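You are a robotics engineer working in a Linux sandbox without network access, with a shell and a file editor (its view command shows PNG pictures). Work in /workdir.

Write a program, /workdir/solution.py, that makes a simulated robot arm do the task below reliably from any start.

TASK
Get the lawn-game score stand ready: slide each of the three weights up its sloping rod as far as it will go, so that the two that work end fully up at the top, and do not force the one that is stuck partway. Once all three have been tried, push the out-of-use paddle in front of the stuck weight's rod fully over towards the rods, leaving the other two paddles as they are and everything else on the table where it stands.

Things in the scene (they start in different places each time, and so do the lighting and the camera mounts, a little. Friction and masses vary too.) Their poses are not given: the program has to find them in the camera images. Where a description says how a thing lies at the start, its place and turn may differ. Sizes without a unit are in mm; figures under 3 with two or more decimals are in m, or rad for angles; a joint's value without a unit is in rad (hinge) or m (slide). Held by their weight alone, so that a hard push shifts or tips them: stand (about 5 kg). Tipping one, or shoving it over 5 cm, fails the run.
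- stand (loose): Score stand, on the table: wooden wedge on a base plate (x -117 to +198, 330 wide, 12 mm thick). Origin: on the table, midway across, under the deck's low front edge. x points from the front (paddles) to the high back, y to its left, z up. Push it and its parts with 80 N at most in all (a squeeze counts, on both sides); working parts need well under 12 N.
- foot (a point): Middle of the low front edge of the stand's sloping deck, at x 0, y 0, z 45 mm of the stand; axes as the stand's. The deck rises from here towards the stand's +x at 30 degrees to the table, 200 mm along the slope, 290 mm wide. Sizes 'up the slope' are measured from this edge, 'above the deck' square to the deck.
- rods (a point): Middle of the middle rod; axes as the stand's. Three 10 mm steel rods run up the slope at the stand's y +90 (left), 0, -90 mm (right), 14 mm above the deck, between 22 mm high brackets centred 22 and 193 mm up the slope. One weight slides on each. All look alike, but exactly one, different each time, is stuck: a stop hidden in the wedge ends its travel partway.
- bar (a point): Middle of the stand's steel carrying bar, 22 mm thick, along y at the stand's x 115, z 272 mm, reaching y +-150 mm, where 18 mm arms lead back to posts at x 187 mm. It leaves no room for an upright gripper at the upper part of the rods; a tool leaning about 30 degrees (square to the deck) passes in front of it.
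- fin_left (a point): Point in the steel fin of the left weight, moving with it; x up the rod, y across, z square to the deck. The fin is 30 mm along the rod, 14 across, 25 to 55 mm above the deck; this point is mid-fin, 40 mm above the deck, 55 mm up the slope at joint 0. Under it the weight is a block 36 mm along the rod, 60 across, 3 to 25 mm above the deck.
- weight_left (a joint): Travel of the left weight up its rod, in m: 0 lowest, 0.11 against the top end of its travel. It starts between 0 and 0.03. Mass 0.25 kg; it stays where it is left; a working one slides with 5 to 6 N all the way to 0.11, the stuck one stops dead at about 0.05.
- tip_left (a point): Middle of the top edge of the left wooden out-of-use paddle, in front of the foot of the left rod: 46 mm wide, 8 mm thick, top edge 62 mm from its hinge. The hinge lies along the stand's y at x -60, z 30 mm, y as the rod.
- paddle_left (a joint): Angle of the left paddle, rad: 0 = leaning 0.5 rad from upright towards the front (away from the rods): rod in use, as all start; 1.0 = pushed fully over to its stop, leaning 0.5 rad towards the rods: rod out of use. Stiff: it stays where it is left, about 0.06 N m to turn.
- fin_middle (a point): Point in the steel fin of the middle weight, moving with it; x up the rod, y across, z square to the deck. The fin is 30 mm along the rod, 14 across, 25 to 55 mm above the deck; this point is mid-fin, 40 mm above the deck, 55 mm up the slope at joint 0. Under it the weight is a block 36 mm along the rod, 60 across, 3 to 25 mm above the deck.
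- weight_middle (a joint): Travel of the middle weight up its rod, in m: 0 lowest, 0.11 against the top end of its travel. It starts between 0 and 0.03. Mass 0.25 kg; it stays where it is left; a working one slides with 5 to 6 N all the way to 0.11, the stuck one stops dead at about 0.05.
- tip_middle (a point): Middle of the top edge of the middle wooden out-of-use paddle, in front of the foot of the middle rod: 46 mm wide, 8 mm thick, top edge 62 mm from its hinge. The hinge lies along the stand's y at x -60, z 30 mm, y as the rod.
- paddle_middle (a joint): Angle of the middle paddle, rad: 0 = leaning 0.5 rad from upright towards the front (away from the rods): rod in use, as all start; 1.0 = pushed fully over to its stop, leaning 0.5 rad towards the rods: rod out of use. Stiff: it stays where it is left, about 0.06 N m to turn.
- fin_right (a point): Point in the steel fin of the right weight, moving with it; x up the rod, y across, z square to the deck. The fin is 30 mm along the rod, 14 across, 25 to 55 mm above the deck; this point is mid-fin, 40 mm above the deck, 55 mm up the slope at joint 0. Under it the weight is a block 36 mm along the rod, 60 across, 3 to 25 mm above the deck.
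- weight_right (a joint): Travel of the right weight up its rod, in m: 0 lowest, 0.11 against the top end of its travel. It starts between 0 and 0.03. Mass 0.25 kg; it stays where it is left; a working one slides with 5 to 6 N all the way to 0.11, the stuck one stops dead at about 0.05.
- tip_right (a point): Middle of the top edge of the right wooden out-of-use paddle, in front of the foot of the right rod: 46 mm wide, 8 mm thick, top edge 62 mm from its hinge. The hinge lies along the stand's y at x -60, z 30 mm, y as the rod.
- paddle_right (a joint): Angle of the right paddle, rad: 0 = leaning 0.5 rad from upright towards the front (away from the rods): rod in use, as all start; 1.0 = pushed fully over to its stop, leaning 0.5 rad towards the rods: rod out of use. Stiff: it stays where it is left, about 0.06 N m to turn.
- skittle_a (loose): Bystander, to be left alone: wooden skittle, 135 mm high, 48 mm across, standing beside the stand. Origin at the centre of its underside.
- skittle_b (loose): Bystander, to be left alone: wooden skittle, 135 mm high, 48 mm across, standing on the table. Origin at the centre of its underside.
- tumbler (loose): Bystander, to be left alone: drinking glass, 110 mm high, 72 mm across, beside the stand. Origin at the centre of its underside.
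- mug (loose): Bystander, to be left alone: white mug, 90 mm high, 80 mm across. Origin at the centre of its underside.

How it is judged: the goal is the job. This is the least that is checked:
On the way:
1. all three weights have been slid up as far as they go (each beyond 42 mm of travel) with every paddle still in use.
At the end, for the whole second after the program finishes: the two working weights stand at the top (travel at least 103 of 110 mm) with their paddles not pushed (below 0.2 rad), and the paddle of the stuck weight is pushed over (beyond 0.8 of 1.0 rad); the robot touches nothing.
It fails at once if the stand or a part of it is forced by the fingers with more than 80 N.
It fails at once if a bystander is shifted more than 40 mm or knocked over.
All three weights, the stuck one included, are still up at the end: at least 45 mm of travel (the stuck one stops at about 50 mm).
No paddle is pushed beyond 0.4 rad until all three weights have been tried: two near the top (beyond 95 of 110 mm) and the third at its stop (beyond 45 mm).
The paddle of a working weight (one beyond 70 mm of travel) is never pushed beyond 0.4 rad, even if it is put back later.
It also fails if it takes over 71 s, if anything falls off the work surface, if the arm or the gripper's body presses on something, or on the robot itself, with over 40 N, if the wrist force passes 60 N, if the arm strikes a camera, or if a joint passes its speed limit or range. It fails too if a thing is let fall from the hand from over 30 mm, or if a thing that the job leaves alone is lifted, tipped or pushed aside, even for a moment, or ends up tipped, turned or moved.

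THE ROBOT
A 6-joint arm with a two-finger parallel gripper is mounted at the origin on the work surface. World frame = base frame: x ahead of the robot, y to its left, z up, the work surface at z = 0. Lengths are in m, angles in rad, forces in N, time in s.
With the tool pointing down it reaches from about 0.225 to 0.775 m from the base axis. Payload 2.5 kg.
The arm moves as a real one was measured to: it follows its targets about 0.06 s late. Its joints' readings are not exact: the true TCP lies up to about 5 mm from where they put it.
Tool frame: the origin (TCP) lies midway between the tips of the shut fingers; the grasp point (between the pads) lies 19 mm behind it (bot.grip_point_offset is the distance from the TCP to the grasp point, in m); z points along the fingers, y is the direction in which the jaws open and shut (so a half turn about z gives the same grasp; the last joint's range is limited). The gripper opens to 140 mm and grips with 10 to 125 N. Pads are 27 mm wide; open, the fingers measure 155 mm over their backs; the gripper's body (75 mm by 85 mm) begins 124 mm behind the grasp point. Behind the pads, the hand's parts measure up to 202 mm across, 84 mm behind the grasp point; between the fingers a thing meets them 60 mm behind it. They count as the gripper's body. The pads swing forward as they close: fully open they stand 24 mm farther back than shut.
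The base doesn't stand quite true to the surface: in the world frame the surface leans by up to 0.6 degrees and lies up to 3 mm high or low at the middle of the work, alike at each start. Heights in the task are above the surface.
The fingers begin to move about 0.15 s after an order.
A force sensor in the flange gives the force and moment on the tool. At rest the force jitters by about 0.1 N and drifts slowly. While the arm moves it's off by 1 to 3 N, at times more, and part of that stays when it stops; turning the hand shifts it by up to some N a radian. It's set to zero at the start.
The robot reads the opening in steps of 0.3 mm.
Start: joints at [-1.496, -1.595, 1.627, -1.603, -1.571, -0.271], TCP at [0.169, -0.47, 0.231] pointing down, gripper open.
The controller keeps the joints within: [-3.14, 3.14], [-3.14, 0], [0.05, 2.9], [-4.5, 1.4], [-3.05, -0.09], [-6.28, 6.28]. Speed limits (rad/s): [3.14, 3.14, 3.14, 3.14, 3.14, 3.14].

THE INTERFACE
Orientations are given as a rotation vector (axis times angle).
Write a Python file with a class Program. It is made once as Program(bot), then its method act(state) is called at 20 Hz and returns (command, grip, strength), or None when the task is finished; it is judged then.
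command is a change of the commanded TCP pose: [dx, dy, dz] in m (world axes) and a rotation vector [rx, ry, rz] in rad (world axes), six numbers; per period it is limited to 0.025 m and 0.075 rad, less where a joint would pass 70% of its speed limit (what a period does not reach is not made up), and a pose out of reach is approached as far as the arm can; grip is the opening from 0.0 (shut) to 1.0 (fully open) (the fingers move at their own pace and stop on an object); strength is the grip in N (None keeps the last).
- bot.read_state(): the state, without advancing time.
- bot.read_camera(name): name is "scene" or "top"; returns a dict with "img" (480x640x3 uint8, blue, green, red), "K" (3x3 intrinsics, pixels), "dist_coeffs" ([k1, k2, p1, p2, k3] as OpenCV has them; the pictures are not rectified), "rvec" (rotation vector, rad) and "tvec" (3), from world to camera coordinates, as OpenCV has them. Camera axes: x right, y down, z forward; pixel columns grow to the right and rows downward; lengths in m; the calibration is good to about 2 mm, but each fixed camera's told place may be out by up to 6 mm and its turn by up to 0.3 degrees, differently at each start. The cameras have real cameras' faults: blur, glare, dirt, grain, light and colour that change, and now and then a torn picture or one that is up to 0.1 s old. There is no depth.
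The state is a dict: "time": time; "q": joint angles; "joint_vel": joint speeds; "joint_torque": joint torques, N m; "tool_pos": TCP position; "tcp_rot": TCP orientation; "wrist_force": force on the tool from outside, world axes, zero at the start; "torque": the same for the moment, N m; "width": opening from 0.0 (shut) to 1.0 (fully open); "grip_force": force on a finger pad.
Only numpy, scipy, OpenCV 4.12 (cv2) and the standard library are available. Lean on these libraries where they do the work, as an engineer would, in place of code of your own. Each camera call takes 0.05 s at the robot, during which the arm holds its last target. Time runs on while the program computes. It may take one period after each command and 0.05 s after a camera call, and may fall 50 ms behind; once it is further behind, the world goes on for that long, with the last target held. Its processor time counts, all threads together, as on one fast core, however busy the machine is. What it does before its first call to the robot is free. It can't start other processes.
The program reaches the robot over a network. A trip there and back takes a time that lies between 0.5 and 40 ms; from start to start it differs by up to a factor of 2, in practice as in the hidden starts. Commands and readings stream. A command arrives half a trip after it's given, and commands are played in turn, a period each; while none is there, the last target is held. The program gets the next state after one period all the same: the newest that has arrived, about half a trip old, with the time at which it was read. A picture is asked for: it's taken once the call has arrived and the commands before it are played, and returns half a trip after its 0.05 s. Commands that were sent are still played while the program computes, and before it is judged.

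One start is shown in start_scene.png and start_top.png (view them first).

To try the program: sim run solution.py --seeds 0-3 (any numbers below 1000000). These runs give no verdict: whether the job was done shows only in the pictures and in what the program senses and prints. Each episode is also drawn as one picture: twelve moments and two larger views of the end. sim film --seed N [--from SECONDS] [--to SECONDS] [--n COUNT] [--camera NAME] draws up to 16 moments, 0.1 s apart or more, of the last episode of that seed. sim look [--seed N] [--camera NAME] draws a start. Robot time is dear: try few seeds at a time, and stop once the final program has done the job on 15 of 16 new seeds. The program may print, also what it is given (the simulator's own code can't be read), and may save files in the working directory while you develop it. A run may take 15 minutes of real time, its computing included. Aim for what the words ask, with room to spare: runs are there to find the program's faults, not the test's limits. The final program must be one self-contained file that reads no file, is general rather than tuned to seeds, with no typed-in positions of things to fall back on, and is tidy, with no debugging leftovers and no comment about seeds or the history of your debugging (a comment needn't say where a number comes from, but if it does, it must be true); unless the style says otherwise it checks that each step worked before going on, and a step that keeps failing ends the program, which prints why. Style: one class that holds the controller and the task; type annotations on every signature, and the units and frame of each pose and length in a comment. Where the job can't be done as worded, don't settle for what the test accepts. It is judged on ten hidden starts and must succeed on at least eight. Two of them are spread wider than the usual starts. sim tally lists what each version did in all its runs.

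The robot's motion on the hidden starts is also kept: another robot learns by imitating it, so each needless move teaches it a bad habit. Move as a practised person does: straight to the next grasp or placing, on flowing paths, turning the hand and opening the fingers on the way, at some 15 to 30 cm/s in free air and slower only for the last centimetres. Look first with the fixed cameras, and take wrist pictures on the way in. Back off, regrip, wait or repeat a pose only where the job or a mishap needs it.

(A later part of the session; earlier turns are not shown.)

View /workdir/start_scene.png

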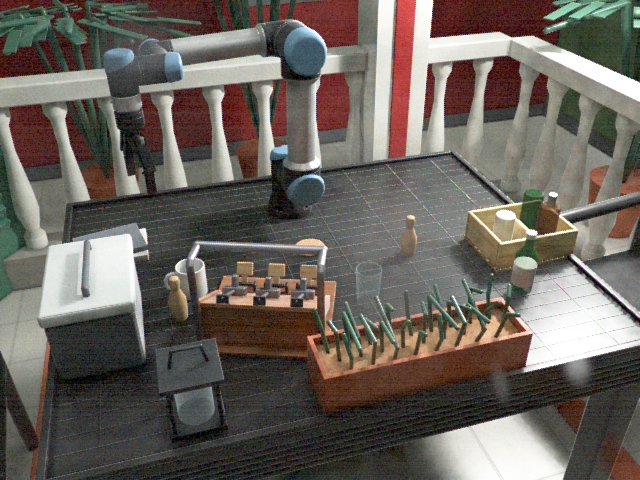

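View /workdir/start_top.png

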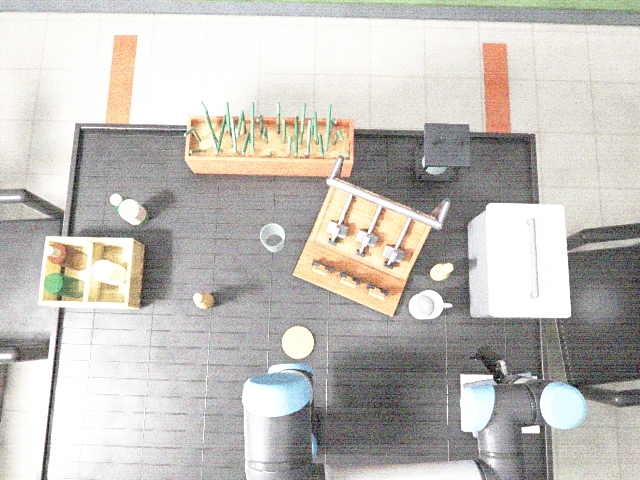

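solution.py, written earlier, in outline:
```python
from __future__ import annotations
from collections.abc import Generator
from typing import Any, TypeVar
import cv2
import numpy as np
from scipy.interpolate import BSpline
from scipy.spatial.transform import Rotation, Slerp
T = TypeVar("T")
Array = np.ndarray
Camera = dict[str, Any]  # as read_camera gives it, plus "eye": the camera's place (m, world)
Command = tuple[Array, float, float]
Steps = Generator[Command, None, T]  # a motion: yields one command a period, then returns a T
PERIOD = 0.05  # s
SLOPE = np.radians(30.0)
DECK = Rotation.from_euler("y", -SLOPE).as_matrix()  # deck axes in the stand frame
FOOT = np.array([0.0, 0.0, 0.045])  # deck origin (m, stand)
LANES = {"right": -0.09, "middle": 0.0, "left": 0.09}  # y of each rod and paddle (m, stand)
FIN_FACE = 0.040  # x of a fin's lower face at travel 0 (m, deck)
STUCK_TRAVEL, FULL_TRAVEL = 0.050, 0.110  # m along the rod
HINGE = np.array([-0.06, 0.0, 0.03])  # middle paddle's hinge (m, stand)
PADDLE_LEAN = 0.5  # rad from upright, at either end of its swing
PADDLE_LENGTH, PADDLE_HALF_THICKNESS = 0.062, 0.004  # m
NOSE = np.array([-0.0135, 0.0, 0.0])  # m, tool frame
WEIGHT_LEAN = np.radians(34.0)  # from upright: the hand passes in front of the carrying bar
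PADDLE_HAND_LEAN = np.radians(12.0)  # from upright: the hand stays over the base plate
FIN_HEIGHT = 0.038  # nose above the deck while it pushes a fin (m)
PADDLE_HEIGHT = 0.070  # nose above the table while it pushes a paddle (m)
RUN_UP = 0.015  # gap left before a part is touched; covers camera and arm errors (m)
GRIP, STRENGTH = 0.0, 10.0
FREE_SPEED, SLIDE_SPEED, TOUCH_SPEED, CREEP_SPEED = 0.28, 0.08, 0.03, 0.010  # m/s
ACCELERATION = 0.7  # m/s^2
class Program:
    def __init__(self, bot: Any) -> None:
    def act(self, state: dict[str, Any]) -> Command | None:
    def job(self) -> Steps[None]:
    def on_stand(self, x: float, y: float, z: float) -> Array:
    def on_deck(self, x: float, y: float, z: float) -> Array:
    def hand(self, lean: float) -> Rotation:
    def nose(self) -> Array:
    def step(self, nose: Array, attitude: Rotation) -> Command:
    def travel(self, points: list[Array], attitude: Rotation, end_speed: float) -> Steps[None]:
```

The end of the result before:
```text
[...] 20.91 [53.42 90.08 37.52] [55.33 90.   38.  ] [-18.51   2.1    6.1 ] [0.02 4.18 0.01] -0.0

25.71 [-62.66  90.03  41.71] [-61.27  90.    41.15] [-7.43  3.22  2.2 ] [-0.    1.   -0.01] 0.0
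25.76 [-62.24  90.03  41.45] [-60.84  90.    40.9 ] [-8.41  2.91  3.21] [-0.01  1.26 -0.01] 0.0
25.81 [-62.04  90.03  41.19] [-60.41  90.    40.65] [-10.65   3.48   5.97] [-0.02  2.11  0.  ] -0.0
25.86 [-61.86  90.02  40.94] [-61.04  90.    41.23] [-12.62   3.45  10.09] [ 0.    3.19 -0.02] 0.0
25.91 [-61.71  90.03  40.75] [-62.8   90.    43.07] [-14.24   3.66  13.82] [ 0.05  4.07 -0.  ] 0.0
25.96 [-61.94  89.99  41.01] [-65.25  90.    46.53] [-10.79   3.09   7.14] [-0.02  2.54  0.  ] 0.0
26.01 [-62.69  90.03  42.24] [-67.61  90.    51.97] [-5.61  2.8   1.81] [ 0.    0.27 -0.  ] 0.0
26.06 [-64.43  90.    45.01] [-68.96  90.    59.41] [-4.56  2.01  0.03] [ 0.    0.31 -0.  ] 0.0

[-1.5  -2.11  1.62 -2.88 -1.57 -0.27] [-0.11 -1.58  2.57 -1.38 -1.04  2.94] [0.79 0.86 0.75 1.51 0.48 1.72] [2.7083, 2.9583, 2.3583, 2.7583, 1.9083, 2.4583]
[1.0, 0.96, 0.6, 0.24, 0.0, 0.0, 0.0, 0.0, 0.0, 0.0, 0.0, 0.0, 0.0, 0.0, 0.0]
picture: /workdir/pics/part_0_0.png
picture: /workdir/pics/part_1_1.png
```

```bash
cd /workdir; cat > solution.py <<'E'
"""Get the lawn-game score stand ready.

A model of the stand is fitted to both fixed cameras. The nearly shut fingertips then push each
weight up its rod until the wrist feels a stop, and push over the paddle of the weight that
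stopped short.

Lengths are in m, angles in rad and forces in N unless a comment says otherwise. Frames:
  world: the robot's base frame.
  stand: origin on the table under the deck's low edge; x to the back, y left, z up.
  deck:  origin at the middle of that edge; x up the slope, y left, z square to the deck.
A "fit" is [x, y (m, world), yaw (rad, world), travel (m) of the right, middle and left weight].
"""
from __future__ import annotations

from collections import deque
from collections.abc import Generator
from typing import Any, TypeVar

import cv2
import numpy as np
from scipy.interpolate import BSpline
from scipy.spatial.transform import Rotation, Slerp

T = TypeVar("T")
Array = np.ndarray
Span = tuple[float, float]
Camera = dict[str, Any]  # as read_camera gives it, plus "eye": the camera's place (m, world)
Command = tuple[Array, float, float]
Steps = Generator[Command, None, T]  # a motion: yields one command a period, then returns a T

PERIOD = 0.05  # s

# The stand.
DECK = Rotation.from_euler("y", -30, degrees=True).as_matrix()  # deck axes in the stand frame
FOOT = np.array([0.0, 0.0, 0.045])  # deck origin (m, stand)
LANES = {"right": -0.09, "middle": 0.0, "left": 0.09}  # y of each rod and paddle (m, stand)
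FIN_FACE = 0.040  # x of a fin's lower face at travel 0 (m, deck)
START_TRAVEL, STUCK_TRAVEL, FULL_TRAVEL = 0.030, 0.050, 0.110  # m up the rod; the first at most
HINGE = np.array([-0.06, 0.0, 0.03])  # middle paddle's hinge (m, stand)
PADDLE_LEAN = 0.5  # rad from upright, at either end of its swing
PADDLE_FRONT = -0.093  # x of the foremost edge of a paddle in use (m, stand)

# The hand. Its "nose" is the forward edge of the fingertips, which does all the pushing.
NOSE = np.array([0.0135, 0.0, 0.0])  # m, tool frame
SENSOR_LEVER = 0.29  # from the wrist sensor to the nose (m)
GRIP, STRENGTH = 0.045, 10.0  # a gap narrower than a fin makes the nose wider; grip in N
HAND_LEAN_FIN = np.radians(34.0)  # back from upright, to pass in front of the carrying bar
HAND_LEAN_PADDLE = np.radians(12.0)  # back from upright, to stay over the base plate
FIN_HEIGHT = 0.038  # nose above the deck while it pushes a fin (m)
PADDLE_HEIGHT = 0.070  # nose above the table while it pushes a paddle (m)
CLEAR_HEIGHT = 0.23  # nose above the table while it passes over the bystanders (m)
RUN_UP = 0.015  # gap left before a part is touched, for camera and arm errors (m)
STOP_TOLERANCE = 0.016  # how far a stop may be felt from where it is expected (m)

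FREE_SPEED, SLIDE_SPEED, TOUCH_SPEED, CREEP_SPEED = 0.28, 0.10, 0.05, 0.014  # m/s
ACCELERATION, PUSH_ACCELERATION = 0.7, 0.4  # m/s^2
TURN_SPEED = 0.8  # mean, rad/s
TOUCH_LOAD, FIN_STOP_LOAD, PADDLE_STOP_LOAD, CRASH_FORCE = 3.0, 8.5, 4.0, 30.0  # N

MIN_MATCH = 0.5  # least correlation between a picture and the fitted model
SCENE_SHARE = np.array([0.25, 0.45, 0.3])  # the oblique camera's say in x, y and yaw


class Program:
    """Finds the stand, tries its three weights and marks the stuck one."""

    def __init__(self, bot: Any) -> None:
        self.bot = bot
        self.build_model()
        self.state: dict[str, Any] = {}
        self.moments: deque[Array] = deque(maxlen=5)  # latest wrist moments (N m, world)
        self.target = np.zeros(3)  # commanded nose position (m, world)
        self.attitude = Rotation.identity()  # commanded tool orientation (world)
        self.origin = np.zeros(3)  # stand origin (m, world)
        self.heading = Rotation.identity()  # stand orientation (world)
        self.script = self.job()

    def act(self, state: dict[str, Any]) -> Command | None:
        self.state = state
        self.moments.append(state["torque"])
        try:
            return next(self.script, None)
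        except RuntimeError as reason:
            print(f"Stopped: {reason}")
            return None

    # ---- The task ----

    def job(self) -> Steps[None]:
        self.attitude = Rotation.from_rotvec(self.state["tcp_rot"])
        self.target = self.nose()
        starts = self.locate_stand()
        stuck = None
        for name, start in zip(LANES, starts):
            if (yield from self.try_weight(name, start, may_stick=stuck is None)):
                stuck = name
        if stuck is None:
            raise RuntimeError("all three weights reached the top, so no paddle was pushed")
        yield from self.push_paddle(stuck)
        print(f"Done: the {stuck} weight is stuck and its paddle is over.")

    def try_weight(self, name: str, start: float, may_stick: bool) -> Steps[bool]:
        """Push a weight up from travel `start` (m) as far as it goes; True if it is stuck."""
        x = FIN_FACE + start - RUN_UP  # m, deck
        for side_step in (0.0, 0.012, -0.012):  # m, deck y
            y = LANES[name] + side_step
            yield from self.travel(self.route_to_fin(x, y), self.hand(HAND_LEAN_FIN), TOUCH_SPEED)
            end = yield from self.slide(start, may_stick)
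            if end is not None and abs(end - FULL_TRAVEL) < STOP_TOLERANCE:
                return False
            if end is not None and abs(end - STUCK_TRAVEL) < STOP_TOLERANCE and may_stick:
                return True
            print(f"The {name} weight did not come to a proper stop.")
        yield from self.withdraw()
        raise RuntimeError(f"the {name} weight could not be pushed to its stop")

    def slide(self, start: float, may_stick: bool) -> Steps[float | None]:
        """Push up the rod, slowing wherever a stop may come.

        `start` is the travel seen beforehand (m). Returns the travel (m) at which a stop was
        felt, or None if the nose missed the fin or lost it.
        """
        up = self.heading.apply(DECK[:, 0])
        zero = np.median(self.moments, axis=0)
        speed = TOUCH_SPEED
        offset = None  # where the fin was felt less where it was seen (m, deck x)
        slack = 0  # periods without load since then
        while True:
            load = self.load(zero)
            felt = self.in_deck(self.nose())[0] - FIN_FACE
            sent = self.in_deck(self.target)[0] - FIN_FACE
            if load > FIN_STOP_LOAD and (yield from self.stays_loaded(zero, FIN_STOP_LOAD)):
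                return felt
            if offset is None and load > TOUCH_LOAD:
                offset = felt - start
            if offset is not None:
                slack = slack + 1 if load < TOUCH_LOAD / 2 else 0
            if slack > 8 or felt > STOP_TOLERANCE + (START_TRAVEL if offset is None else FULL_TRAVEL):
                return None
            early, late = min(offset or 0.0, 0.0), max(offset or 0.0, 0.0)
            slow = [(FULL_TRAVEL + early - 0.005, np.inf)]
            if may_stick:
                slow.append((STUCK_TRAVEL + early - 0.005, STUCK_TRAVEL + late + 0.009))
            speed = self.pace(speed, TOUCH_SPEED if offset is None else SLIDE_SPEED, sent, slow)
            yield self.step(self.target + up * speed * PERIOD, self.attitude)

    def push_paddle(self, name: str) -> Steps[None]:
        """Push a paddle over until its stop is felt, then take the hand away."""
        forward = self.heading.apply([1.0, 0.0, 0.0])
        for z in (PADDLE_HEIGHT, PADDLE_HEIGHT - 0.008):  # m, stand
            route = self.route_to_paddle(PADDLE_FRONT - RUN_UP, LANES[name], z)
            yield from self.travel(route, self.hand(HAND_LEAN_PADDLE), TOUCH_SPEED)
            # x of the paddle's 8 mm board at its stop, at the height of the nose (m, stand)
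            stop = HINGE[0] + (z - HINGE[2]) * np.tan(PADDLE_LEAN) - 0.004 / np.cos(PADDLE_LEAN)
            zero = np.median(self.moments, axis=0)
            speed = TOUCH_SPEED
            while (sent := self.in_stand(self.target)[0]) < stop + STOP_TOLERANCE:
                if self.load(zero) > PADDLE_STOP_LOAD:
                    if (yield from self.stays_loaded(zero, PADDLE_STOP_LOAD)):
                        break
                speed = self.pace(speed, SLIDE_SPEED, sent, [(stop - 0.007, np.inf)])
                yield self.step(self.target + forward * speed * PERIOD, self.attitude)
            yield from self.withdraw()
            if abs(sent - stop) < STOP_TOLERANCE:
                return
            print(f"The {name} paddle did not come to a proper stop.")
        raise RuntimeError(f"the {name} paddle could not be pushed to its stop")

    def route_to_fin(self, x: float, y: float) -> list[Array]:
        """Control points (m, world) that end heading up the slope at `x`, `y` (m, deck)."""
        entry = [self.on_deck(x - 0.016, y, FIN_HEIGHT), self.on_deck(x, y, FIN_HEIGHT)]
        _, here, height = self.in_deck(self.target)
        if height > 2 * FIN_HEIGHT:
            above = np.append(self.on_deck(x - 0.025, y, FIN_HEIGHT)[:2], CLEAR_HEIGHT)
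            return [(self.target + 2 * above) / 3, above, *entry]
        lifted = FIN_HEIGHT + 0.012
        back = [self.on_deck(x + 0.005, here, lifted), self.on_deck(x - 0.02, (here + y) / 2, lifted)]
        return back + entry

    def route_to_paddle(self, x: float, y: float, z: float) -> list[Array]:
        """Control points (m, world) over the paddles, ending at `x`, `y`, `z` (m, stand)."""
        along, here, _ = self.in_deck(self.target)
        return [self.on_deck(along - 0.04, here, 0.085), self.on_stand(x - 0.008, y, 0.16),
                self.on_stand(x - 0.014, y, z), self.on_stand(x, y, z)]

    def withdraw(self) -> Steps[None]:
        """Take the nose back and up, clear of what it pushed."""
        offsets = self.heading.apply([[-0.025, 0.0, 0.005], [-0.03, 0.0, 0.05]])  # m, stand axes
        yield from self.travel(list(self.target + offsets), self.attitude, 0.0)

    # ---- Frames ----

    def on_stand(self, x: float, y: float, z: float) -> Array:
        """World position (m) of a point in the stand frame (m)."""
        return self.origin + self.heading.apply([x, y, z])

    def on_deck(self, x: float, y: float, z: float) -> Array:
        """World position (m) of a point in the deck frame (m)."""
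        return self.on_stand(*(FOOT + DECK @ [x, y, z]))

    def in_stand(self, point: Array) -> Array:
        """Stand coordinates (m) of a world point (m)."""
        return self.heading.apply(point - self.origin, inverse=True)

    def in_deck(self, point: Array) -> Array:
        """Deck coordinates (m) of a world point (m)."""
        return (self.in_stand(point) - FOOT) @ DECK

    def hand(self, lean: float) -> Rotation:
        """Tool orientation (world): nose forward, jaws across, leaning back by `lean` (rad)."""
        return self.heading * Rotation.from_euler("xy", [np.pi, -lean])

    # ---- Control ----

    def nose(self) -> Array:
        """Measured nose position (m, world)."""
        return self.state["tool_pos"] + Rotation.from_rotvec(self.state["tcp_rot"]).apply(NOSE)

    def load(self, zero: Array) -> float:
        """Force against the nose (N), from the change in wrist moment since `zero` (N m, world).

        Over the length of the hand the moment is a much quieter signal than the force.
        """
        return (self.state["torque"] - zero) @ self.heading.apply([0.0, 1.0, 0.0]) / SENSOR_LEVER

    def stays_loaded(self, zero: Array, threshold: float) -> Steps[bool]:
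        """Hold for one period to tell a stop from a jolt; `threshold` is in N."""
        yield self.step(self.target, self.attitude)
        return self.load(zero) > threshold

    @staticmethod
    def pace(speed: float, cruise: float, place: float, slow: list[Span]) -> float:
        """Next speed (m/s) at `place` along a push, braking for the `slow` spans (all in m)."""
        gap = min(begin - place for begin, end in slow if place < end)
        braking = np.sqrt(CREEP_SPEED**2 + 2 * PUSH_ACCELERATION * max(gap - speed * PERIOD, 0.0))
        return min(cruise, speed + PUSH_ACCELERATION * PERIOD, braking)

    def step(self, nose: Array, attitude: Rotation) -> Command:
        """The command that takes the nose to `nose` (m, world) and the tool to `attitude`."""
        shift = (nose - attitude.apply(NOSE)) - (self.target - self.attitude.apply(NOSE))
        turn = (attitude * self.attitude.inv()).as_rotvec()
        self.target, self.attitude = nose, attitude
        return np.concatenate([shift, turn]), GRIP, STRENGTH

    def travel(self, points: list[Array], attitude: Rotation, end_speed: float) -> Steps[None]:
        """Sweep the nose along a spline with control `points` (m, world), turning on the way.

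        It ends at the last point with the tool at `attitude` (world), moving at `end_speed` (m/s).
        """
        control = np.array([self.target, *points])
        degree = min(3, len(points))
        knots = np.r_[[0] * degree, np.linspace(0, 1, len(control) - degree + 1), [1] * degree]
        path = BSpline(knots, control, degree)(np.linspace(0, 1, 200))
        arc = np.r_[0, np.cumsum(np.linalg.norm(np.diff(path, axis=0), axis=1))]
        tangent = np.gradient(path, arc, axis=0)
        curvature = np.linalg.norm(np.gradient(tangent, arc, axis=0), axis=1)
        limit = np.minimum(FREE_SPEED**2, ACCELERATION / (curvature + 1e-6))  # speed squared
        limit[0], limit[-1] = 0.0, end_speed**2
        speed = np.sqrt(np.min(limit + 2 * ACCELERATION * np.abs(arc[:, None] - arc), axis=1))
        clock = np.r_[0, np.cumsum(2 * np.diff(arc) / (speed[1:] + speed[:-1]))]
        turning = Slerp([0, 1], Rotation.concatenate([self.attitude, attitude]))
        turn_share = 0.85  # the turn ends early, so the wrist sensor has settled on arrival
        turn_time = (attitude * self.attitude.inv()).magnitude() / TURN_SPEED / turn_share
        count = int(np.ceil(max(clock[-1], turn_time) / PERIOD))
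        for share in np.arange(1, count + 1) / count:
            if np.linalg.norm(self.state["wrist_force"]) > CRASH_FORCE and share > 0.25:
                raise RuntimeError("the hand ran into something on its way")
            nose = np.array([np.interp(share * clock[-1], clock, axis) for axis in path.T])
            turned = min(1.0, share / turn_share)
            yield self.step(nose, turning(turned**2 * (3 - 2 * turned)))

    # ---- Vision ----

    def locate_stand(self) -> Array:
        """Set the stand's pose from both cameras; returns the three weights' travels (m)."""
        for _ in range(3):
            top, scene = self.photograph("top"), self.photograph("scene")
            rough = self.search([top, scene])
            fit, top_match = self.refine(top, rough, with_weights=True)
            if top_match < MIN_MATCH:
                fit = rough
            other, scene_match = self.refine(scene, fit, with_weights=False)
            if max(top_match, scene_match) < MIN_MATCH:
                continue
            pose = fit[:3]
            if top_match < MIN_MATCH:
                pose, fit[3:] = other[:3], 0.0
            elif scene_match >= MIN_MATCH and np.linalg.norm(other[:2] - fit[:2]) < 0.03:
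                pose = pose + SCENE_SHARE * (other[:3] - pose)
            self.origin = np.array([pose[0], pose[1], 0.0])
            self.heading = Rotation.from_euler("z", pose[2])
            return fit[3:]
        raise RuntimeError("the stand was not found in either camera")

    def photograph(self, name: str) -> Camera:
        """A camera's calibration with the median of three pictures, against grain and tears."""
        shots = [self.bot.read_camera(name) for _ in range(3)]
        camera = dict(shots[0])
        camera["img"] = np.median([shot["img"] for shot in shots], axis=0).astype(np.float32)
        camera["eye"] = -Rotation.from_rotvec(camera["rvec"]).apply(camera["tvec"], inverse=True)
        return camera

    def search(self, cameras: list[Camera]) -> Array:
        """A rough fit: match the stand's pattern of wood in plan views of the arm's reach."""
        cell, height, half = 0.008, 0.06, 36  # plan grid (m), its z (m, world), template (cells)
        xs = np.arange(0.25 - half * cell, 0.8 + half * cell, cell)  # m, world
        ys = np.arange(-0.5 - half * cell, 0.5 + half * cell, cell)  # m, world
        yaws = np.radians(np.arange(-70.0, 71.0, 5.0))
        grid = np.stack(np.broadcast_arrays(xs[None], ys[:, None], height), axis=-1)
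        centre = np.array([xs.mean(), ys.mean()])
        travels = [START_TRAVEL / 2] * 3
        scores = np.zeros((len(yaws), len(ys) - 2 * half, len(xs) - 2 * half))
        for camera in cameras:
            blue, _, red = cv2.split(cv2.GaussianBlur(camera["img"], (0, 0), 1.0))
            pixels = self.project(camera, grid.reshape(-1, 3)).reshape(len(ys), len(xs), 2)
            plan = cv2.remap((red - blue) / (red + blue + 40), pixels.astype(np.float32), None,
                             cv2.INTER_LINEAR, borderMode=cv2.BORDER_REPLICATE)
            plan = self.detail(plan, 0.7)
            plan /= np.sqrt(cv2.GaussianBlur(plan**2, (0, 0), 6)) + 0.01
            for score, yaw in zip(scores, yaws):
                corners, facing = self.place(np.r_[centre, yaw, travels], camera)
                rays = corners - camera["eye"]
                flat = camera["eye"] + rays * (height - camera["eye"][2]) / rays[:, 2:]
                cells = (flat[:, :2] - centre) / cell + half
                wood = self.wooden[self.paint(2 * cells + 0.5, facing, (4 * half + 2,) * 2)]
                template = cv2.resize(wood, None, fx=0.5, fy=0.5, interpolation=cv2.INTER_AREA)
                template = self.detail(template, 0.7)
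                score += cv2.matchTemplate(plan, template / np.linalg.norm(template), cv2.TM_CCORR)
        turn, row, column = np.unravel_index(scores.argmax(), scores.shape)
        return np.r_[xs[column + half], ys[row + half], yaws[turn], travels]

    def refine(self, camera: Camera, fit: Array, with_weights: bool) -> tuple[Array, float]:
        """Improve a fit by drawing the model and comparing; also returns how well they match.

        The faces' colours are taken from the picture, in turn with robust Gauss-Newton steps.
        A weight that cannot be made out gets travel 0, so the nose starts safely behind it.
        """
        fit = fit.copy()
        outline = self.project(camera, self.place(fit, camera)[0])
        low = np.maximum(outline.min(axis=0) - 10, 0).astype(int)
        high = np.minimum(outline.max(axis=0) + 10, camera["img"].shape[1::-1]).astype(int)
        if np.any(high - low < 40):
            return fit, 0.0
        photo = camera["img"][low[1]:high[1], low[0]:high[0]]
        width, height = high - low
        colours = np.zeros((256, 3))
        nudges = np.diag([0.0015, 0.0015, 0.01, 0.002, 0.002, 0.002])[:6 if with_weights else 3]

        def shades(trial: Array) -> Array:
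            corners, facing = self.place(trial, camera)
            pixels = self.project(camera, corners) - low
            return self.paint(3 * pixels + 1, facing, (3 * width, 3 * height))

        def draw(labels: Array) -> Array:
            table = np.clip(colours, 0, 255).astype(np.uint8)[:, None]
            image = cv2.LUT(cv2.merge([labels] * 3), table)
            return cv2.resize(image, (width, height), interpolation=cv2.INTER_AREA).astype(np.float32)

        for blur in (2.0, 2.0, 1.4, 1.4, 0.9, 0.9, 0.9):  # pixels
            labels = shades(fit)
            shade = labels[1::3, 1::3]
            area = np.bincount(shade.ravel(), minlength=256)
            for _ in range(2):
                miss = (photo - cv2.GaussianBlur(draw(labels), (0, 0), 0.7)).reshape(-1, 3)
                sums = np.stack([np.bincount(shade.ravel(), part, 256) for part in miss.T], axis=1)
                colours += sums / np.maximum(area, 1)[:, None]
                colours[area == 0] = np.average(colours, axis=0, weights=area)
            soft = np.hypot(blur, 0.6)  # the lens adds blur of its own
            seen, drawn = self.detail(photo, blur), self.detail(draw(labels), soft)
            slopes = np.array([self.detail(draw(shades(fit + n / 2)) - draw(shades(fit - n / 2)), soft)
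                               for n in nudges])
            inside = cv2.dilate(shade, np.ones((5, 5), np.uint8)) > 0
            error = cv2.GaussianBlur(((seen - drawn)**2).sum(axis=2), (0, 0), 1.5)
            trust = 1 / (1 + error / (2 * np.median(error[inside]) + 1))
            weighted = (slopes * trust[..., None]).reshape(len(nudges), -1)
            normal = weighted @ slopes.reshape(len(nudges), -1).T
            normal += (1e-3 * normal.diagonal().mean() + 1) * np.eye(len(nudges))
            fit += np.clip(np.linalg.solve(normal, weighted @ (seen - drawn).ravel()), -4, 4) @ nudges
            fit[3:] = np.clip(fit[3:], 0.0, START_TRAVEL + 0.005)

        def match(region: Array) -> float:
            a, b = seen[region].ravel(), drawn[region].ravel()
            return float(a @ b / (np.linalg.norm(a) * np.linalg.norm(b) + 1e-6))

        for lane, slope in enumerate(np.linalg.norm(slopes[3:], axis=3)):
            if match(slope > 0.2 * slope.max()) < MIN_MATCH:
                fit[3 + lane] = 0.0
        return fit, match(inside)

    @staticmethod
    def detail(image: Array, blur: float) -> Array:
        """Band-pass: drops grain finer than `blur` (pixels) and broad changes of light."""
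        return cv2.GaussianBlur(image, (0, 0), blur) - cv2.GaussianBlur(image, (0, 0), 4.0)

    @staticmethod
    def project(camera: Camera, points: Array) -> Array:
        """Pixels of `points` (m, world)."""
        lens = (camera[key] for key in ("rvec", "tvec", "K", "dist_coeffs"))
        return cv2.projectPoints(points, *lens)[0][:, 0]

    def place(self, fit: Array, camera: Camera) -> tuple[Array, Array]:
        """The model's corners (m, world) for a fit, and which of its faces look at the camera."""
        turn = Rotation.from_euler("z", fit[2]).as_matrix()
        origin = np.array([fit[0], fit[1], 0.0])
        corners = self.corners + np.append(fit[3:], 0.0)[self.corner_lane, None] * DECK[:, 0]
        sight = (camera["eye"] - origin) @ turn - corners[[loop[0] for loop, _ in self.faces]]
        return corners @ turn.T + origin, np.flatnonzero((self.normals * sight).sum(axis=1) > 0)

    def paint(self, pixels: Array, facing: Array, size: tuple[int, int]) -> Array:
        """An image (`size`: width, height) of the shade number of each face; 0 is the ground."""
        labels = np.zeros(size[::-1], np.uint8)
        fixed_point = np.round(pixels * 16).astype(np.int32)
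        for index in facing:
            loop, shade = self.faces[index]
            cv2.fillConvexPoly(labels, fixed_point[loop], shade, cv2.LINE_8, 4)
        return labels

    def build_model(self) -> None:
        """The stand as prisms (m, stand), in painting order. Like faces share a shade number."""
        prisms: list[tuple[str, int, Array]] = []  # name, lane it slides in (or -1), corners

        def box(name: str, origin: Array, axes: Array, x: Span, half_y: float, z: Span,
                lane: int = -1) -> None:
            """`origin` is in m (stand); the extents are in mm along `axes`."""
            ring = [(x[0], z[0]), (x[1], z[0]), (x[1], z[1]), (x[0], z[1])]
            local = np.array([[a, y, b] for y in (-half_y, half_y) for a, b in ring]) / 1000
            prisms.append((name, lane, origin + local @ axes.T))

        def tube(name: str, ends: Array, radius: float) -> None:
            """`ends` are two points in m (stand); `radius` is in mm."""
            u, v = np.linalg.svd(np.diff(ends, axis=0))[2][1:]
            angles = np.arange(8)[:, None] * np.pi / 4
            ring = radius / 1000 * (np.cos(angles) * u + np.sin(angles) * v)
            prisms.append((name, -1, np.vstack([end + ring for end in ends])))

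        level, leaning = np.eye(3), Rotation.from_euler("y", -PADDLE_LEAN).as_matrix()
        box("plate", np.zeros(3), level, (-117, 198), 165, (0, 12))
        for y in LANES.values():
            hinge = HINGE + [0, y, 0]
            lugs = hinge + np.array([[0, -0.031, 0], [0, 0.031, 0]])
            tube("pin", lugs, 4)
            for lug in lugs:
                box("lug", lug, level, (-8, 8), 3, (-18, 7))
            box("stem", hinge, leaning, (-3, 3), 8, (0, 31))
            box("board", hinge, leaning, (-4, 4), 23, (31, 62))
        side = [(0.0, 0.012), (0.173, 0.012), (0.173, 0.145), (0.0, 0.045)]
        prisms.append(("wedge", -1, np.array([[x, y, z] for y in (-0.145, 0.145) for x, z in side])))
        for lane, y in enumerate(LANES.values()):
            foot = FOOT + [0, y, 0]
            box("bracket", foot, DECK, (17, 27), 14, (0, 22))
            tube("rod", foot + np.array([[0.027, 0, 0.014], [0.188, 0, 0.014]]) @ DECK.T, 5)
            box("block", foot, DECK, (37, 73), 30, (3, 25), lane)
            box("fin", foot, DECK, (40, 70), 7, (25, 55), lane)
            box("bracket", foot, DECK, (188, 198), 14, (0, 22))
        for y in (-0.15, 0.15):
            tube("post", np.array([[0.187, y, 0.012], [0.187, y, 0.272]]), 9)
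            tube("arm", np.array([[0.187, y, 0.272], [0.115, y, 0.272]]), 9)
        tube("bar", np.array([[0.115, -0.155, 0.272], [0.115, 0.155, 0.272]]), 11)

        shades = {("ground", 0): 0}
        self.faces: list[tuple[Array, int]] = []  # corner indices and shade number
        normals, first = [], 0
        for name, _, corners in prisms:
            n = len(corners) // 2
            walls = [np.array([i, (i + 1) % n, (i + 1) % n + n, i + n]) for i in range(n)]
            for number, loop in enumerate([np.arange(n), np.arange(n, 2 * n), *walls]):
                a, b, c = corners[loop[:3]]
                normal = np.cross(b - a, c - b)
                normals.append(normal * np.sign(normal @ (a - corners.mean(axis=0))))
                self.faces.append((first + loop, shades.setdefault((name, number), len(shades))))
            first += len(corners)
        self.normals = np.array(normals)  # outward, stand axes
        self.corners = np.vstack([corners for _, _, corners in prisms])  # m, stand
        self.corner_lane = np.concatenate([[lane] * len(corners) for _, lane, corners in prisms])
        wood = ("plate", "wedge", "stem", "board")
        self.wooden = np.array([name in wood for name, _ in shades], np.float32)
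E
cat > dev/tv2.py <<'E'
import sys,pickle,glob,time,cv2,numpy as np
sys.path.insert(0,'/workdir');cv2.setNumThreads(1)
import solution as S
np.set_printoptions(precision=1,suppress=True,linewidth=200)
class Bot:
    def __init__(s,d,gl): s.d=d;s.gl=gl;s.i=0
    def read_camera(s,c):
        s.i+=1;x=dict(s.d[c][s.i%3])
        if c in s.gl:
            (u,v),A,sg=s.gl[c];yy,xx=np.mgrid[:480,:640]
            x['img']=np.clip(x['img']+A*np.exp(-((xx-u)**2+(yy-v)**2)/2/sg**2)[...,None],0,255).astype('u1')
        return x
class P(S.Program):
    def refine(s,*a,**k):
        r=super().refine(*a,**k);s.m.append(round(r[1],2));return r
def run(d,gl):
    p=P(Bot(d,gl));p.m=[]
    try:q=p.locate_stand()
    except RuntimeError: return np.zeros(6),p.m[:2]
    return np.r_[p.origin[:2]*1e3,p.heading.as_rotvec()[2]*57.3,q*1e3],p.m
def one(f):
    d=pickle.load(open(f,'rb'));a,m=run(d,{});o=f'{f} {a} {m}\n'
    c=lambda n,dy:S.Program.project(d[n][0],np.array([[a[0]/1e3+.03,a[1]/1e3+dy,.08]]))[0]
    for nm,gl in (('top side',{'top':(c('top',.12),260,45)}),('top mid',{'top':(c('top',0),200,80)}),('top all',{'top':(c('top',0),500,90)}),('scene all',{'scene':(c('scene',0),500,90)})):
        b,m=run(d,gl);o+=f'     {nm:10s}{b-a} {m}\n'
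    return o
from multiprocessing import Pool
print(''.join(Pool(4).map(one,sorted(glob.glob('/workdir/dev/data/s*.pkl')))))
E
OPENBLAS_NUM_THREADS=1 python3 dev/tv2.py
```

```bash
cd /workdir; cat > dev/clear.py <<'E'
import sys,itertools,numpy as np
sys.path.insert(0,'/workdir')
import solution as S
from scipy.spatial.transform import Rotation as R
def boxpts(x,y,z0,z1): return np.array(list(itertools.product(np.linspace(-x,x,4),np.linspace(-y,y,5),-np.linspace(z0,z1,9))))
HAND=np.vstack([boxpts(.0135,.011,0,.065),boxpts(.02,.065,.06,.143),boxpts(.04,.045,.143,.3)])
def bd(P,o,A,lo,hi):
    L=(P-o)@A;return np.linalg.norm(np.maximum(np.maximum(lo-L,L-hi),0),axis=1).min()
res={}
def check(p,gen,tag,q,skip0=None,skip1=None):
    T=[(p.target.copy(),p.attitude) for _ in gen]
    for i,(t,a) in enumerate(T):
        P=p.in_stand(t+a.apply(HAND-S.NOSE));d={}
        for k,y in enumerate(S.LANES.values()):
            o=S.FOOT+[0,y,0]
            if not(k==skip0 and i<5): d['fin']=min(d.get('fin',1),bd(P,o,S.DECK,np.array([.04+q[k],-.007,.025]),np.array([.07+q[k],.007,.055])))
            d['block']=min(d.get('block',1),bd(P,o,S.DECK,np.array([.037+q[k],-.03,0]),np.array([.073+q[k],.03,.025])))
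            d['paddle']=min(d.get('paddle',1),bd(P,S.HINGE+[0,y,0],R.from_euler('y',-.5).as_matrix(),np.array([-.004,-.023,0]),np.array([.004,.023,.062])))
        d['bar']=bd(P,0,np.eye(3),np.array([.104,-.16,.261]),np.array([.126,.16,.283]))
        out=(abs(P[:,1])>.175)|(P[:,0]<-.14)
        if out.any(): d['z outside']=P[out,2].min()
        for k,v in d.items(): res[tag,k]=min(res.get((tag,k),1),v)
    res[tag,'n']=len(T)/1e3
for (x,y,yaw),q0,st in itertools.product([(.5,-.14,-.45),(.48,.2,.45),(.55,0,0),(.45,-.2,-.7),(.6,.25,0)],itertools.product((0,.03),repeat=3),range(3)):
    p=S.Program(None);p.state={'wrist_force':np.zeros(3)};p.origin=np.array([x,y,0]);p.heading=R.from_euler('z',yaw)
    p.attitude=R.from_rotvec([-2.5705,1.806,0]);p.target=np.array([.169,-.47,.231]);q=list(q0)
    for k,l in enumerate(S.LANES.values()):
        check(p,p.travel(p.route_to_fin(.025+q[k],l),p.hand(S.HAND_LEAN_FIN),.05),'first' if k==0 else 'next',q,k-1)
        q[k]=.05 if k==st else .11;p.target=p.on_deck(.04+q[k],l,.038)
    check(p,p.travel(p.route_to_paddle(-.108,list(S.LANES.values())[st],.07),p.hand(S.HAND_LEAN_PADDLE),.05),'paddle',q,2)
for k,v in res.items():print(k,round(v*1e3,1))
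E
python3 dev/clear.py
```

```text
/workdir/dev/data/s00.pkl [ 497.4 -139.7  -23.6   13.4    9.3   15.5] [0.78, 0.75]
     top side  [ -2.5  -0.1  -0.3   3.    1.2 -15.5] [0.63, 0.75]
     top mid   [-13.8   3.5   0.1 -13.4  -9.3 -15.5] [0.37, 0.76]
     top all   [-15.    1.3  -0.9 -13.4  -9.3 -15.5] [0.91, 0.75]
     scene all [ 4.3 -2.8 -0.1  0.   0.   0. ] [0.78, 0.91]
/workdir/dev/data/s01.pkl [510.6  20.3   7.1  23.1   8.6   6.3] [0.87, 0.74]
     top side  [-0.9  0.9 -0.2 -5.1 -8.6 -6.3] [0.71, 0.74]
     top mid   [ 0.1 -0.5 -0.8 -9.  -8.6  7.3] [0.66, 0.72]
     top all   [  3.7  -2.3  -1.4 -23.1  -8.6  -6.3] [0.9, 0.73]
     scene all [-1.6  6.2  0.1 -0.1  0.3  0.6] [0.87, 0.91]
/workdir/dev/data/s02.pkl [519.  -52.   -4.3   0.   13.9  22.2] [0.81, 0.61]
     top side  [  0.   -0.   -0.    7.8 -13.9 -22.2] [0.69, 0.61]
     top mid   [  1.7  -0.2   0.    0.   -3.6 -22.2] [0.76, 0.61]
     top all   [ -4.3   1.1  -0.4   0.  -13.9 -22.2] [0.9, 0.61]
     scene all [ 2.3 -1.8  0.   6.  -1.9 -1.6] [0.81, 0.91]
/workdir/dev/data/s03.pkl [536.3  37.6  -1.3   8.8  21.1  19.2] [0.82, 0.61]
     top side  [  0.2   0.1  -0.   -1.  -21.1 -19.2] [0.66, 0.6]
     top mid   [  0.8  -0.1  -0.   -8.8 -21.1 -19.2] [0.69, 0.6]
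     top all   [  2.3  -1.1   0.9  -8.8 -21.1 -19.2] [0.9, 0.6]
     scene all [-2.2 -0.   0.1  1.2  1.1  1.3] [0.82, 0.91]
/workdir/dev/data/s04.pkl [513.2 -49.5  -0.6  19.4   6.2  27.7] [0.84, 0.61]
     top side  [  0.5   0.   -0.1  -1.2  -6.2 -27.7] [0.68, 0.6]
     top mid   [  0.1  -0.4   0.1 -19.4  -6.2 -18.7] [0.76, 0.6]
     top all   [ -6.6  -0.9   0.5 -19.4  -6.2 -27.7] [0.9, 0.6]
     scene all [ 1.2 -1.  -0.1  0.   0.   0. ] [0.84, 0.91]
/workdir/dev/data/s05.pkl [510.3 115.    5.5   4.7  22.3  17.2] [0.73, 0.69]
     top side  [ -1.4   0.7   0.3   0.3 -22.3 -17.2] [0.55, 0.64]
     top mid   [  3.8   2.8  -0.6  -4.7 -22.3 -17.2] [0.54, 0.64]
     top all   [ -4.1   0.4  -0.2  -4.7 -22.3 -17.2] [0.9, 0.64]
     scene all [-0.3  1.7 -0.2  0.   0.   0. ] [0.73, 0.91]
/workdir/dev/data/s06.pkl [ 538.6 -109.6   -6.    12.1   24.9    5.3] [0.78, 0.73]
     top side  [ -0.8   0.5  -0.1   1.7 -24.9  -5.3] [0.61, 0.72]
     top mid   [ 0.7 -1.4 -1.  -4.5 -7.2 -5.3] [0.63, 0.73]
     top all   [  2.2   0.1   0.1 -12.1 -24.9  -5.3] [0.07, 0.72]
     scene all [-0.7  0.5 -0.   0.   0.   0. ] [0.78, 0.92]
/workdir/dev/data/s07.pkl [546.3  14.    3.9   8.6  31.2  20. ] [0.82, 0.65]
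     top side  [ -0.7   1.2   0.5   0.  -31.2 -20. ] [0.63, 0.63]
     top mid   [  0.3   0.3   0.2  -4.3 -21.8 -20. ] [0.73, 0.64]
     top all   [ -7.5   5.2   0.7  -8.6 -31.2 -20. ] [0.9, 0.62]
     scene all [ 0.8 -2.5  0.1  0.   0.   0. ] [0.82, 0.92]
/workdir/dev/data/s08.pkl [545.7 170.9  -0.7  17.4  16.1  16.9] [0.78, 0.53]
     top side  [  1.4  -0.3   0.3  -2.3  -2.1 -16.9] [0.61, 0.55]
     top mid   [-545.7 -170.9    0.7  -17.4  -16.1  -16.9] [0.13, 0.17]
     top all   [-545.7 -170.9    0.7  -17.4  -16.1  -16.9] [-0.02, 0.17]
     scene all [-1.4  1.5  0.2  0.   0.   0. ] [0.78, -0.13]
/workdir/dev/data/s09.pkl [556.8 -27.9   0.6  24.5  11.1  23.4] [0.8, 0.73]
     top side  [  1.8   0.   -0.1 -24.5 -11.1 -23.4] [0.68, 0.71]
     top mid   [  0.5   0.3  -0.6 -24.5 -11.1 -23.4] [0.52, 0.71]
     top all   [ -3.    0.2  -0.4 -24.5 -11.1 -23.4] [0.9, 0.71]
     scene all [ 5.1 -0.3 -0.1 -3.9 -3.8 -3.8] [0.78, 0.92]
/workdir/dev/data/s10.pkl [507.3 -64.4  -6.    7.2  26.9   3.9] [0.81, 0.68]
     top side  [ -0.6   0.7  -0.2   2.8 -26.9  -3.9] [0.65, 0.67]
     top mid   [ -0.1   1.2   0.2   8.4 -26.9  -3.9] [0.69, 0.67]
     top all   [ -0.3   4.    0.7  -7.2 -26.9  -3.9] [0.9, 0.67]
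     scene all [-1.2 -2.6 -0.   0.   0.   0. ] [0.81, 0.91]
/workdir/dev/data/s11.pkl [547.3 -42.5  -3.5  24.1  10.9  18.2] [0.71, 0.68]
     top side  [ -1.7  -2.2   0.2 -24.1 -10.9 -18.2] [0.46, 0.68]
     top mid   [ -1.7  -2.2   0.2 -24.1 -10.9 -18.2] [0.29, 0.68]
     top all   [ -1.4  -1.8  -1.  -24.1 -10.9 -18.2] [0.9, 0.67]
     scene all [-1.4  2.3  0.2  1.3  1.9  2.3] [0.75, 0.92]
/workdir/dev/data/s12.pkl [482.  194.5  25.3   4.8   6.7  25.9] [0.83, 0.69]
     top side  [ -1.7   0.9  -0.1  -4.   -6.7 -25.9] [0.62, 0.64]
     top mid   [-0.6  0.6 -1.  -4.8 -6.7 -4.9] [0.54, 0.68]
     top all   [  7.6  -0.9  -0.1  -4.8  -6.7 -25.9] [0.91, 0.64]
     scene all [-6.2  6.8  0.3  1.8  2.5  3.2] [0.84, -0.04]
/workdir/dev/data/s13.pkl [548.6 185.5  -1.5   8.6  17.2  28.6] [0.75, 0.64]
     top side  [ -0.   -1.4   0.7  -8.6 -17.2 -28.6] [0.39, 0.56]
     top mid   [-548.6 -185.5    1.5   -8.6  -17.2  -28.6] [0.32, 0.18]
     top all   [ -2.6  10.5   6.5  -8.6 -17.2 -28.6] [0.9, 0.45]
     scene all [-0.4  3.6  0.2  0.   0.   0. ] [0.75, 0.91]
/workdir/dev/data/s14.pkl [525.3 -11.3   8.5  18.   12.7  32.5] [0.83, 0.71]
     top side  [  0.2   0.    0.1   0.7  -1.9 -32.5] [0.66, 0.68]
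     top mid   [  2.9   0.3  -0.3 -18.  -12.7 -32.5] [0.68, 0.68]
     top all   [ -3.   -0.5   1.  -18.  -12.7 -32.5] [0.9, 0.66]
     scene all [ 4.8  1.6 -0.1 -4.9 -4.9 -5.3] [0.81, 0.82]
/workdir/dev/data/s15.pkl [525.2 195.7  -2.8   2.2  22.4  11.4] [0.73, 0.7]
     top side  [  0.6  -1.2  -0.6  -2.2 -22.4 -11.4] [0.49, 0.69]
     top mid   [-525.2 -195.7    2.8   -2.2  -22.4  -11.4] [0.2, 0.49]
     top all   [  4.9   6.4   6.3  -2.2 -22.4 -11.4] [0.9, 0.51]
     scene all [-0.4  0.6  0.3  0.   0.   0. ] [0.73, 0.91]
```

```text
('first', 'fin') 15.0
('first', 'block') 17.7
('first', 'paddle') 42.3
('first', 'bar') 112.3
('first', 'z outside') 191.6
('first', 'n') 68.0
('next', 'block') 13.2
('next', 'paddle') 33.6
('next', 'fin') 15.0
('next', 'bar') 49.7
('next', 'z outside') 190.9
('next', 'n') 23.0
('paddle', 'fin') 20.6
('paddle', 'block') 13.9
('paddle', 'paddle') 17.1
('paddle', 'bar') 48.8
('paddle', 'z outside') 71.7
('paddle', 'n') 26.0
```

```bash
cd /workdir; python3 - <<'E'
s=open('solution.py').read()
def rep(a,b):
    global s
    assert s.count(a)==1,a
    s=s.replace(a,b)
rep("return float(a @ b / (np.linalg.norm(a) * np.linalg.norm(b) + 1e-6))","floor = a.size * 0.25 + 1e-6  # squared grey levels; a blank picture matches nothing\n            return float(a @ b / np.sqrt((a @ a + floor) * (b @ b + floor)))")
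rep('''        for _ in range(3):
            top, scene = self.photograph("top"), self.photograph("scene")
            rough = self.search([top, scene])
''','''        for names in (("top", "scene"), ("scene",), ("top",)):  # either may be blinded by glare
            views = {name: self.photograph(name) for name in ("top", "scene")}
            top, scene = views.values()
            rough = self.search([views[name] for name in names])
''')
rep('''        centre = np.array([xs.mean(), ys.mean()])
        travels = [START_TRAVEL / 2] * 3
        scores = np.zeros((len(yaws), len(ys) - 2 * half, len(xs) - 2 * half))
        for camera in cameras:
''','''        plans = []
        for camera in cameras:
''')
a=s.index("            plan /= np.sqrt");b=s.index("    def refine")
s=s[:a]+'''            plans.append(plan / (np.sqrt(cv2.GaussianBlur(plan**2, (0, 0), 6)) + 0.01))

        def template(camera: Camera, trial: Array) -> Array:
            corners, facing = self.place(trial, camera)
            rays = corners - camera["eye"]
            flat = camera["eye"] + rays * (height - camera["eye"][2]) / rays[:, 2:]
            cells = (flat[:, :2] - trial[:2]) / cell + half
            wood = self.wooden[self.paint(2 * cells + 0.5, facing, (4 * half + 2,) * 2)]
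            wood = self.detail(cv2.resize(wood, None, fx=0.5, fy=0.5, interpolation=cv2.INTER_AREA), 0.7)
            return wood / np.linalg.norm(wood)

        fit = np.r_[xs.mean(), ys.mean(), 0.0, [START_TRAVEL / 2] * 3]
        for _ in range(2):  # the second pass has the perspective of the place found in the first
            trials = [np.r_[fit[:2], yaw, fit[3:]] for yaw in yaws]
            scores = np.array([sum(cv2.matchTemplate(plan, template(camera, trial), cv2.TM_CCORR)
                                   for camera, plan in zip(cameras, plans)) for trial in trials])
            turn, row, column = np.unravel_index(scores.argmax(), scores.shape)
            fit[:3] = xs[column + half], ys[row + half], yaws[turn]
        return fit

'''+s[b:]
rep("np.radians(12.0)","np.radians(6.0)")
rep("self.on_stand(x - 0.008, y, 0.16),\n                self.on_stand(x - 0.014, y, z)","self.on_stand(x - 0.006, y, 0.16),\n                self.on_stand(x - 0.009, y, z)")
open('solution.py','w').write(s)
E
OPENBLAS_NUM_THREADS=1 python3 dev/tv2.py | grep -v 'top side'; python3 dev/clear.py | grep "^('paddle"
cat > dev/mk.sh <<'E'
cat /workdir/solution.py - > /workdir/dev/t.py <<'X'

_P=Program
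class Program(_P):
    log=None
    def act(s,st):
        c=super().act(st)
        if s.log is None: s.log=[]
        s.log.append((st,s.target.copy()))
        if c is None:
            import pickle
            n=f"{s.origin[0]*1e3:.0f}_{s.origin[1]*1000:.0f}";print('log',n)
            pickle.dump((s.log, s.origin, s.heading.as_matrix()), open(f"/workdir/dev/log_{n}.pkl", "wb"))
        return c
    def slide(s,start,m):
        r=yield from super().slide(start,m)
        print('start',round(start*1e3,1),'end',r and round(r*1e3,1),(s.in_deck(s.nose())[1:]*1e3).round(1));return r
X
E
rm dev/log_*; sh dev/mk.sh; sim run dev/t.py --seeds 11-12
```

```text
/workdir/dev/data/s00.pkl [ 497.4 -139.7  -23.6   13.4    9.3   15.5] [0.78, 0.75]
     top mid   [-13.8   3.5   0.1 -13.4  -9.3 -15.5] [0.37, 0.76]
     top all   [-13.8   3.5   0.1 -13.4  -9.3 -15.5] [0.0, 0.76]
     scene all [ 4.3 -2.8 -0.1  0.   0.   0. ] [0.78, 0.0]
/workdir/dev/data/s01.pkl [510.6  20.3   7.1  23.1   8.6   6.3] [0.87, 0.74]
     top mid   [  0.2  -0.1  -0.8 -23.1  -8.6  -6.3] [0.65, 0.72]
     top all   [  4.2  -6.5   0.3 -23.1  -8.6  -6.3] [0.0, 0.72]
     scene all [-1.   4.3 -0.1  0.   0.   0. ] [0.87, 0.0]
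/workdir/dev/data/s02.pkl [520.3 -51.9  -4.3   6.   12.   20.6] [0.81, 0.61]
     top mid   [ -1.4   0.3   0.4  -6.  -12.  -20.6] [0.7, 0.6]
     top all   [ -3.8   2.5   0.2  -6.  -12.  -20.6] [0.0, 0.61]
     scene all [ 1.  -1.9 -0.   0.   0.   0. ] [0.81, 0.0]
/workdir/dev/data/s03.pkl [536.3  37.6  -1.3   8.8  21.1  19.2] [0.82, 0.61]
     top mid   [  0.8  -0.1  -0.   -8.8 -21.1 -19.2] [0.68, 0.6]
     top all   [  4.5  -0.6  -0.2  -8.8 -21.1 -19.2] [0.0, 0.61]
     scene all [-2.2 -0.   0.1  1.2  1.1  1.3] [0.82, 0.0]
/workdir/dev/data/s04.pkl [513.2 -49.5  -0.6  19.4   6.2  27.7] [0.84, 0.61]
     top mid   [ -0.1   0.7   0.4 -19.4  -6.2 -27.7] [0.72, 0.6]
     top all   [ -4.5   2.1   0.3 -19.4  -6.2 -27.7] [0.0, 0.61]
     scene all [ 1.2 -1.  -0.1  0.   0.   0. ] [0.84, 0.0]
/workdir/dev/data/s05.pkl [510.3 115.    5.5   4.7  22.3  17.2] [0.73, 0.69]
     top mid   [  0.6   2.5   0.   -4.7 -22.3 -17.2] [0.54, 0.64]
     top all   [ -3.7  -0.9   0.5  -4.7 -22.3 -17.2] [0.0, 0.68]
     scene all [-0.3  1.7 -0.2  0.   0.   0. ] [0.73, 0.0]
/workdir/dev/data/s06.pkl [ 538.6 -109.6   -6.    12.1   24.9    5.3] [0.78, 0.73]
     top mid   [  0.2   0.3   0.3 -12.1 -24.9  -5.3] [0.64, 0.72]
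     top all   [  2.2   0.1   0.1 -12.1 -24.9  -5.3] [0.0, 0.72]
     scene all [-0.7  0.5 -0.   0.   0.   0. ] [0.78, 0.0]
/workdir/dev/data/s07.pkl [546.3  14.    3.9   8.6  31.2  20. ] [0.82, 0.65]
     top mid   [  0.3   0.2   0.1  -4.3 -31.2 -20. ] [0.72, 0.63]
     top all   [ -4.    3.8  -0.2  -8.6 -31.2 -20. ] [0.0, 0.63]
     scene all [ 0.8 -2.5  0.1  0.   0.   0. ] [0.82, 0.0]
/workdir/dev/data/s08.pkl [545.7 170.9  -0.7  17.4  16.1  16.9] [0.78, 0.53]
     top mid   [ -0.3  -0.9   0.1 -17.4  -0.1  -4.1] [0.73, 0.53]
     top all   [ 14.   -4.   -0.6 -17.4 -16.1 -16.9] [0.0, 0.61]
     scene all [-2.7  1.9  0.1 -7.9 -7.3 -7.6] [0.79, -0.0]
/workdir/dev/data/s09.pkl [556.8 -27.9   0.6  24.5  11.1  23.4] [0.8, 0.73]
     top mid   [ -8.7   1.5   0.2 -24.5 -11.1 -23.4] [0.49, 0.69]
     top all   [ -8.7   1.5   0.2 -24.5 -11.1 -23.4] [0.0, 0.69]
     scene all [ 1.1 -0.3 -0.1  0.   0.   0. ] [0.8, 0.0]
/workdir/dev/data/s10.pkl [507.3 -64.   -5.9   7.   27.    4.3] [0.82, 0.68]
     top mid   [ -0.1   0.8   0.1  -7.  -27.   -4.3] [0.68, 0.67]
     top all   [  3.2   2.9  -0.   -7.  -27.   -4.3] [0.0, 0.67]
     scene all [-1.2 -3.1 -0.1  0.2 -0.1 -0.5] [0.81, 0.0]
/workdir/dev/data/s11.pkl [540.4 -41.4  -3.3   0.    0.   22.4] [0.8, 0.67]
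     top mid   [  5.1  -3.3  -0.1   0.    0.  -22.4] [0.07, 0.68]
     top all   [  5.1  -3.3  -0.1   0.    0.  -22.4] [0.0, 0.68]
     scene all [ 5.5  1.2 -0.1 25.4 12.8 -2. ] [0.75, 0.0]
/workdir/dev/data/s12.pkl [478.6 194.   25.3   8.9  10.6  30. ] [0.85, 0.67]
     top mid   [  2.    1.1  -0.4  -5.4 -10.6  -7.8] [0.64, 0.68]
     top all   [  9.5  -4.7   0.1  -8.9 -10.6 -30. ] [0.0, 0.63]
     scene all [-2.5  3.7 -0.2  0.   0.   0. ] [0.85, -0.0]
/workdir/dev/data/s13.pkl [548.6 185.5  -1.5   8.6  17.2  28.6] [0.75, 0.64]
     top mid   [  1.3   0.7   0.4  -8.6 -17.2 -28.6] [0.32, 0.17, 0.6, 0.61]
     top all   [  0.   -3.9  -0.3  -8.6 -17.2 -28.6] [0.0, 0.63]
     scene all [-0.4  3.6  0.2  0.   0.   0. ] [0.75, 0.0]
/workdir/dev/data/s14.pkl [525.3 -11.3   8.5  18.   12.7  32.5] [0.83, 0.71]
     top mid   [  2.9   0.3  -0.3 -18.  -12.7 -32.5] [0.67, 0.68]
     top all   [ -2.3  -0.7  -0.1 -18.  -12.7 -32.5] [0.0, 0.67]
     scene all [-0.2  1.3  0.   0.   0.   0. ] [0.83, 0.0]
/workdir/dev/data/s15.pkl [531.8 192.1  -3.5   6.1  24.8  12.2] [0.75, 0.71]
     top mid   [ -4.    1.   -0.1  -2.7 -24.8 -12.2] [0.62, 0.66]
     top all   [ -1.    0.1   0.   -6.1 -24.8 -12.2] [0.0, 0.69]
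     scene all [-6.3  0.9 -0.  -3.  -3.2 -3. ] [0.76, 0.0]

('paddle', 'fin') 21.7
('paddle', 'block') 14.0
('paddle', 'paddle') 16.2
('paddle', 'bar') 48.8
('paddle', 'z outside') 84.2
('paddle', 'n') 25.0
seed 11: ran (19.33 s, 0.39 s of it while the program computed)
  peaks (forces smoothed over 0.04 s; joint_speed as a share of its limit): {'wrist_N': 14.71, 'joint_speed': 0.37}
  printed:
    start 0.0 end 58.3 [-90.1  37.7]
    start 0.0 end 117.8 [-0.1 37.8]
    start 23.4 end 119.5 [90.  37.5]
    Done: the right weight is stuck and its paddle is over.
    log 540_-41
seed 12: ran (19.5 s, 0.5 s of it while the program computed)
  peaks (forces smoothed over 0.04 s; joint_speed as a share of its limit): {'wrist_N': 17.71, 'joint_speed': 0.45}
  printed:
    start 8.9 end 105.9 [-90.   37.8]
    start 10.6 end 106.6 [ 0.2 37.7]
    start 29.8 end 49.0 [90.1 37.7]
    Done: the left weight is stuck and its paddle is over.
    log 479_194
seed 11 drawn, picture: /workdir/pics/film_20_11.png
seed 12 drawn, picture: /workdir/pics/film_20_12.png
2 run
```

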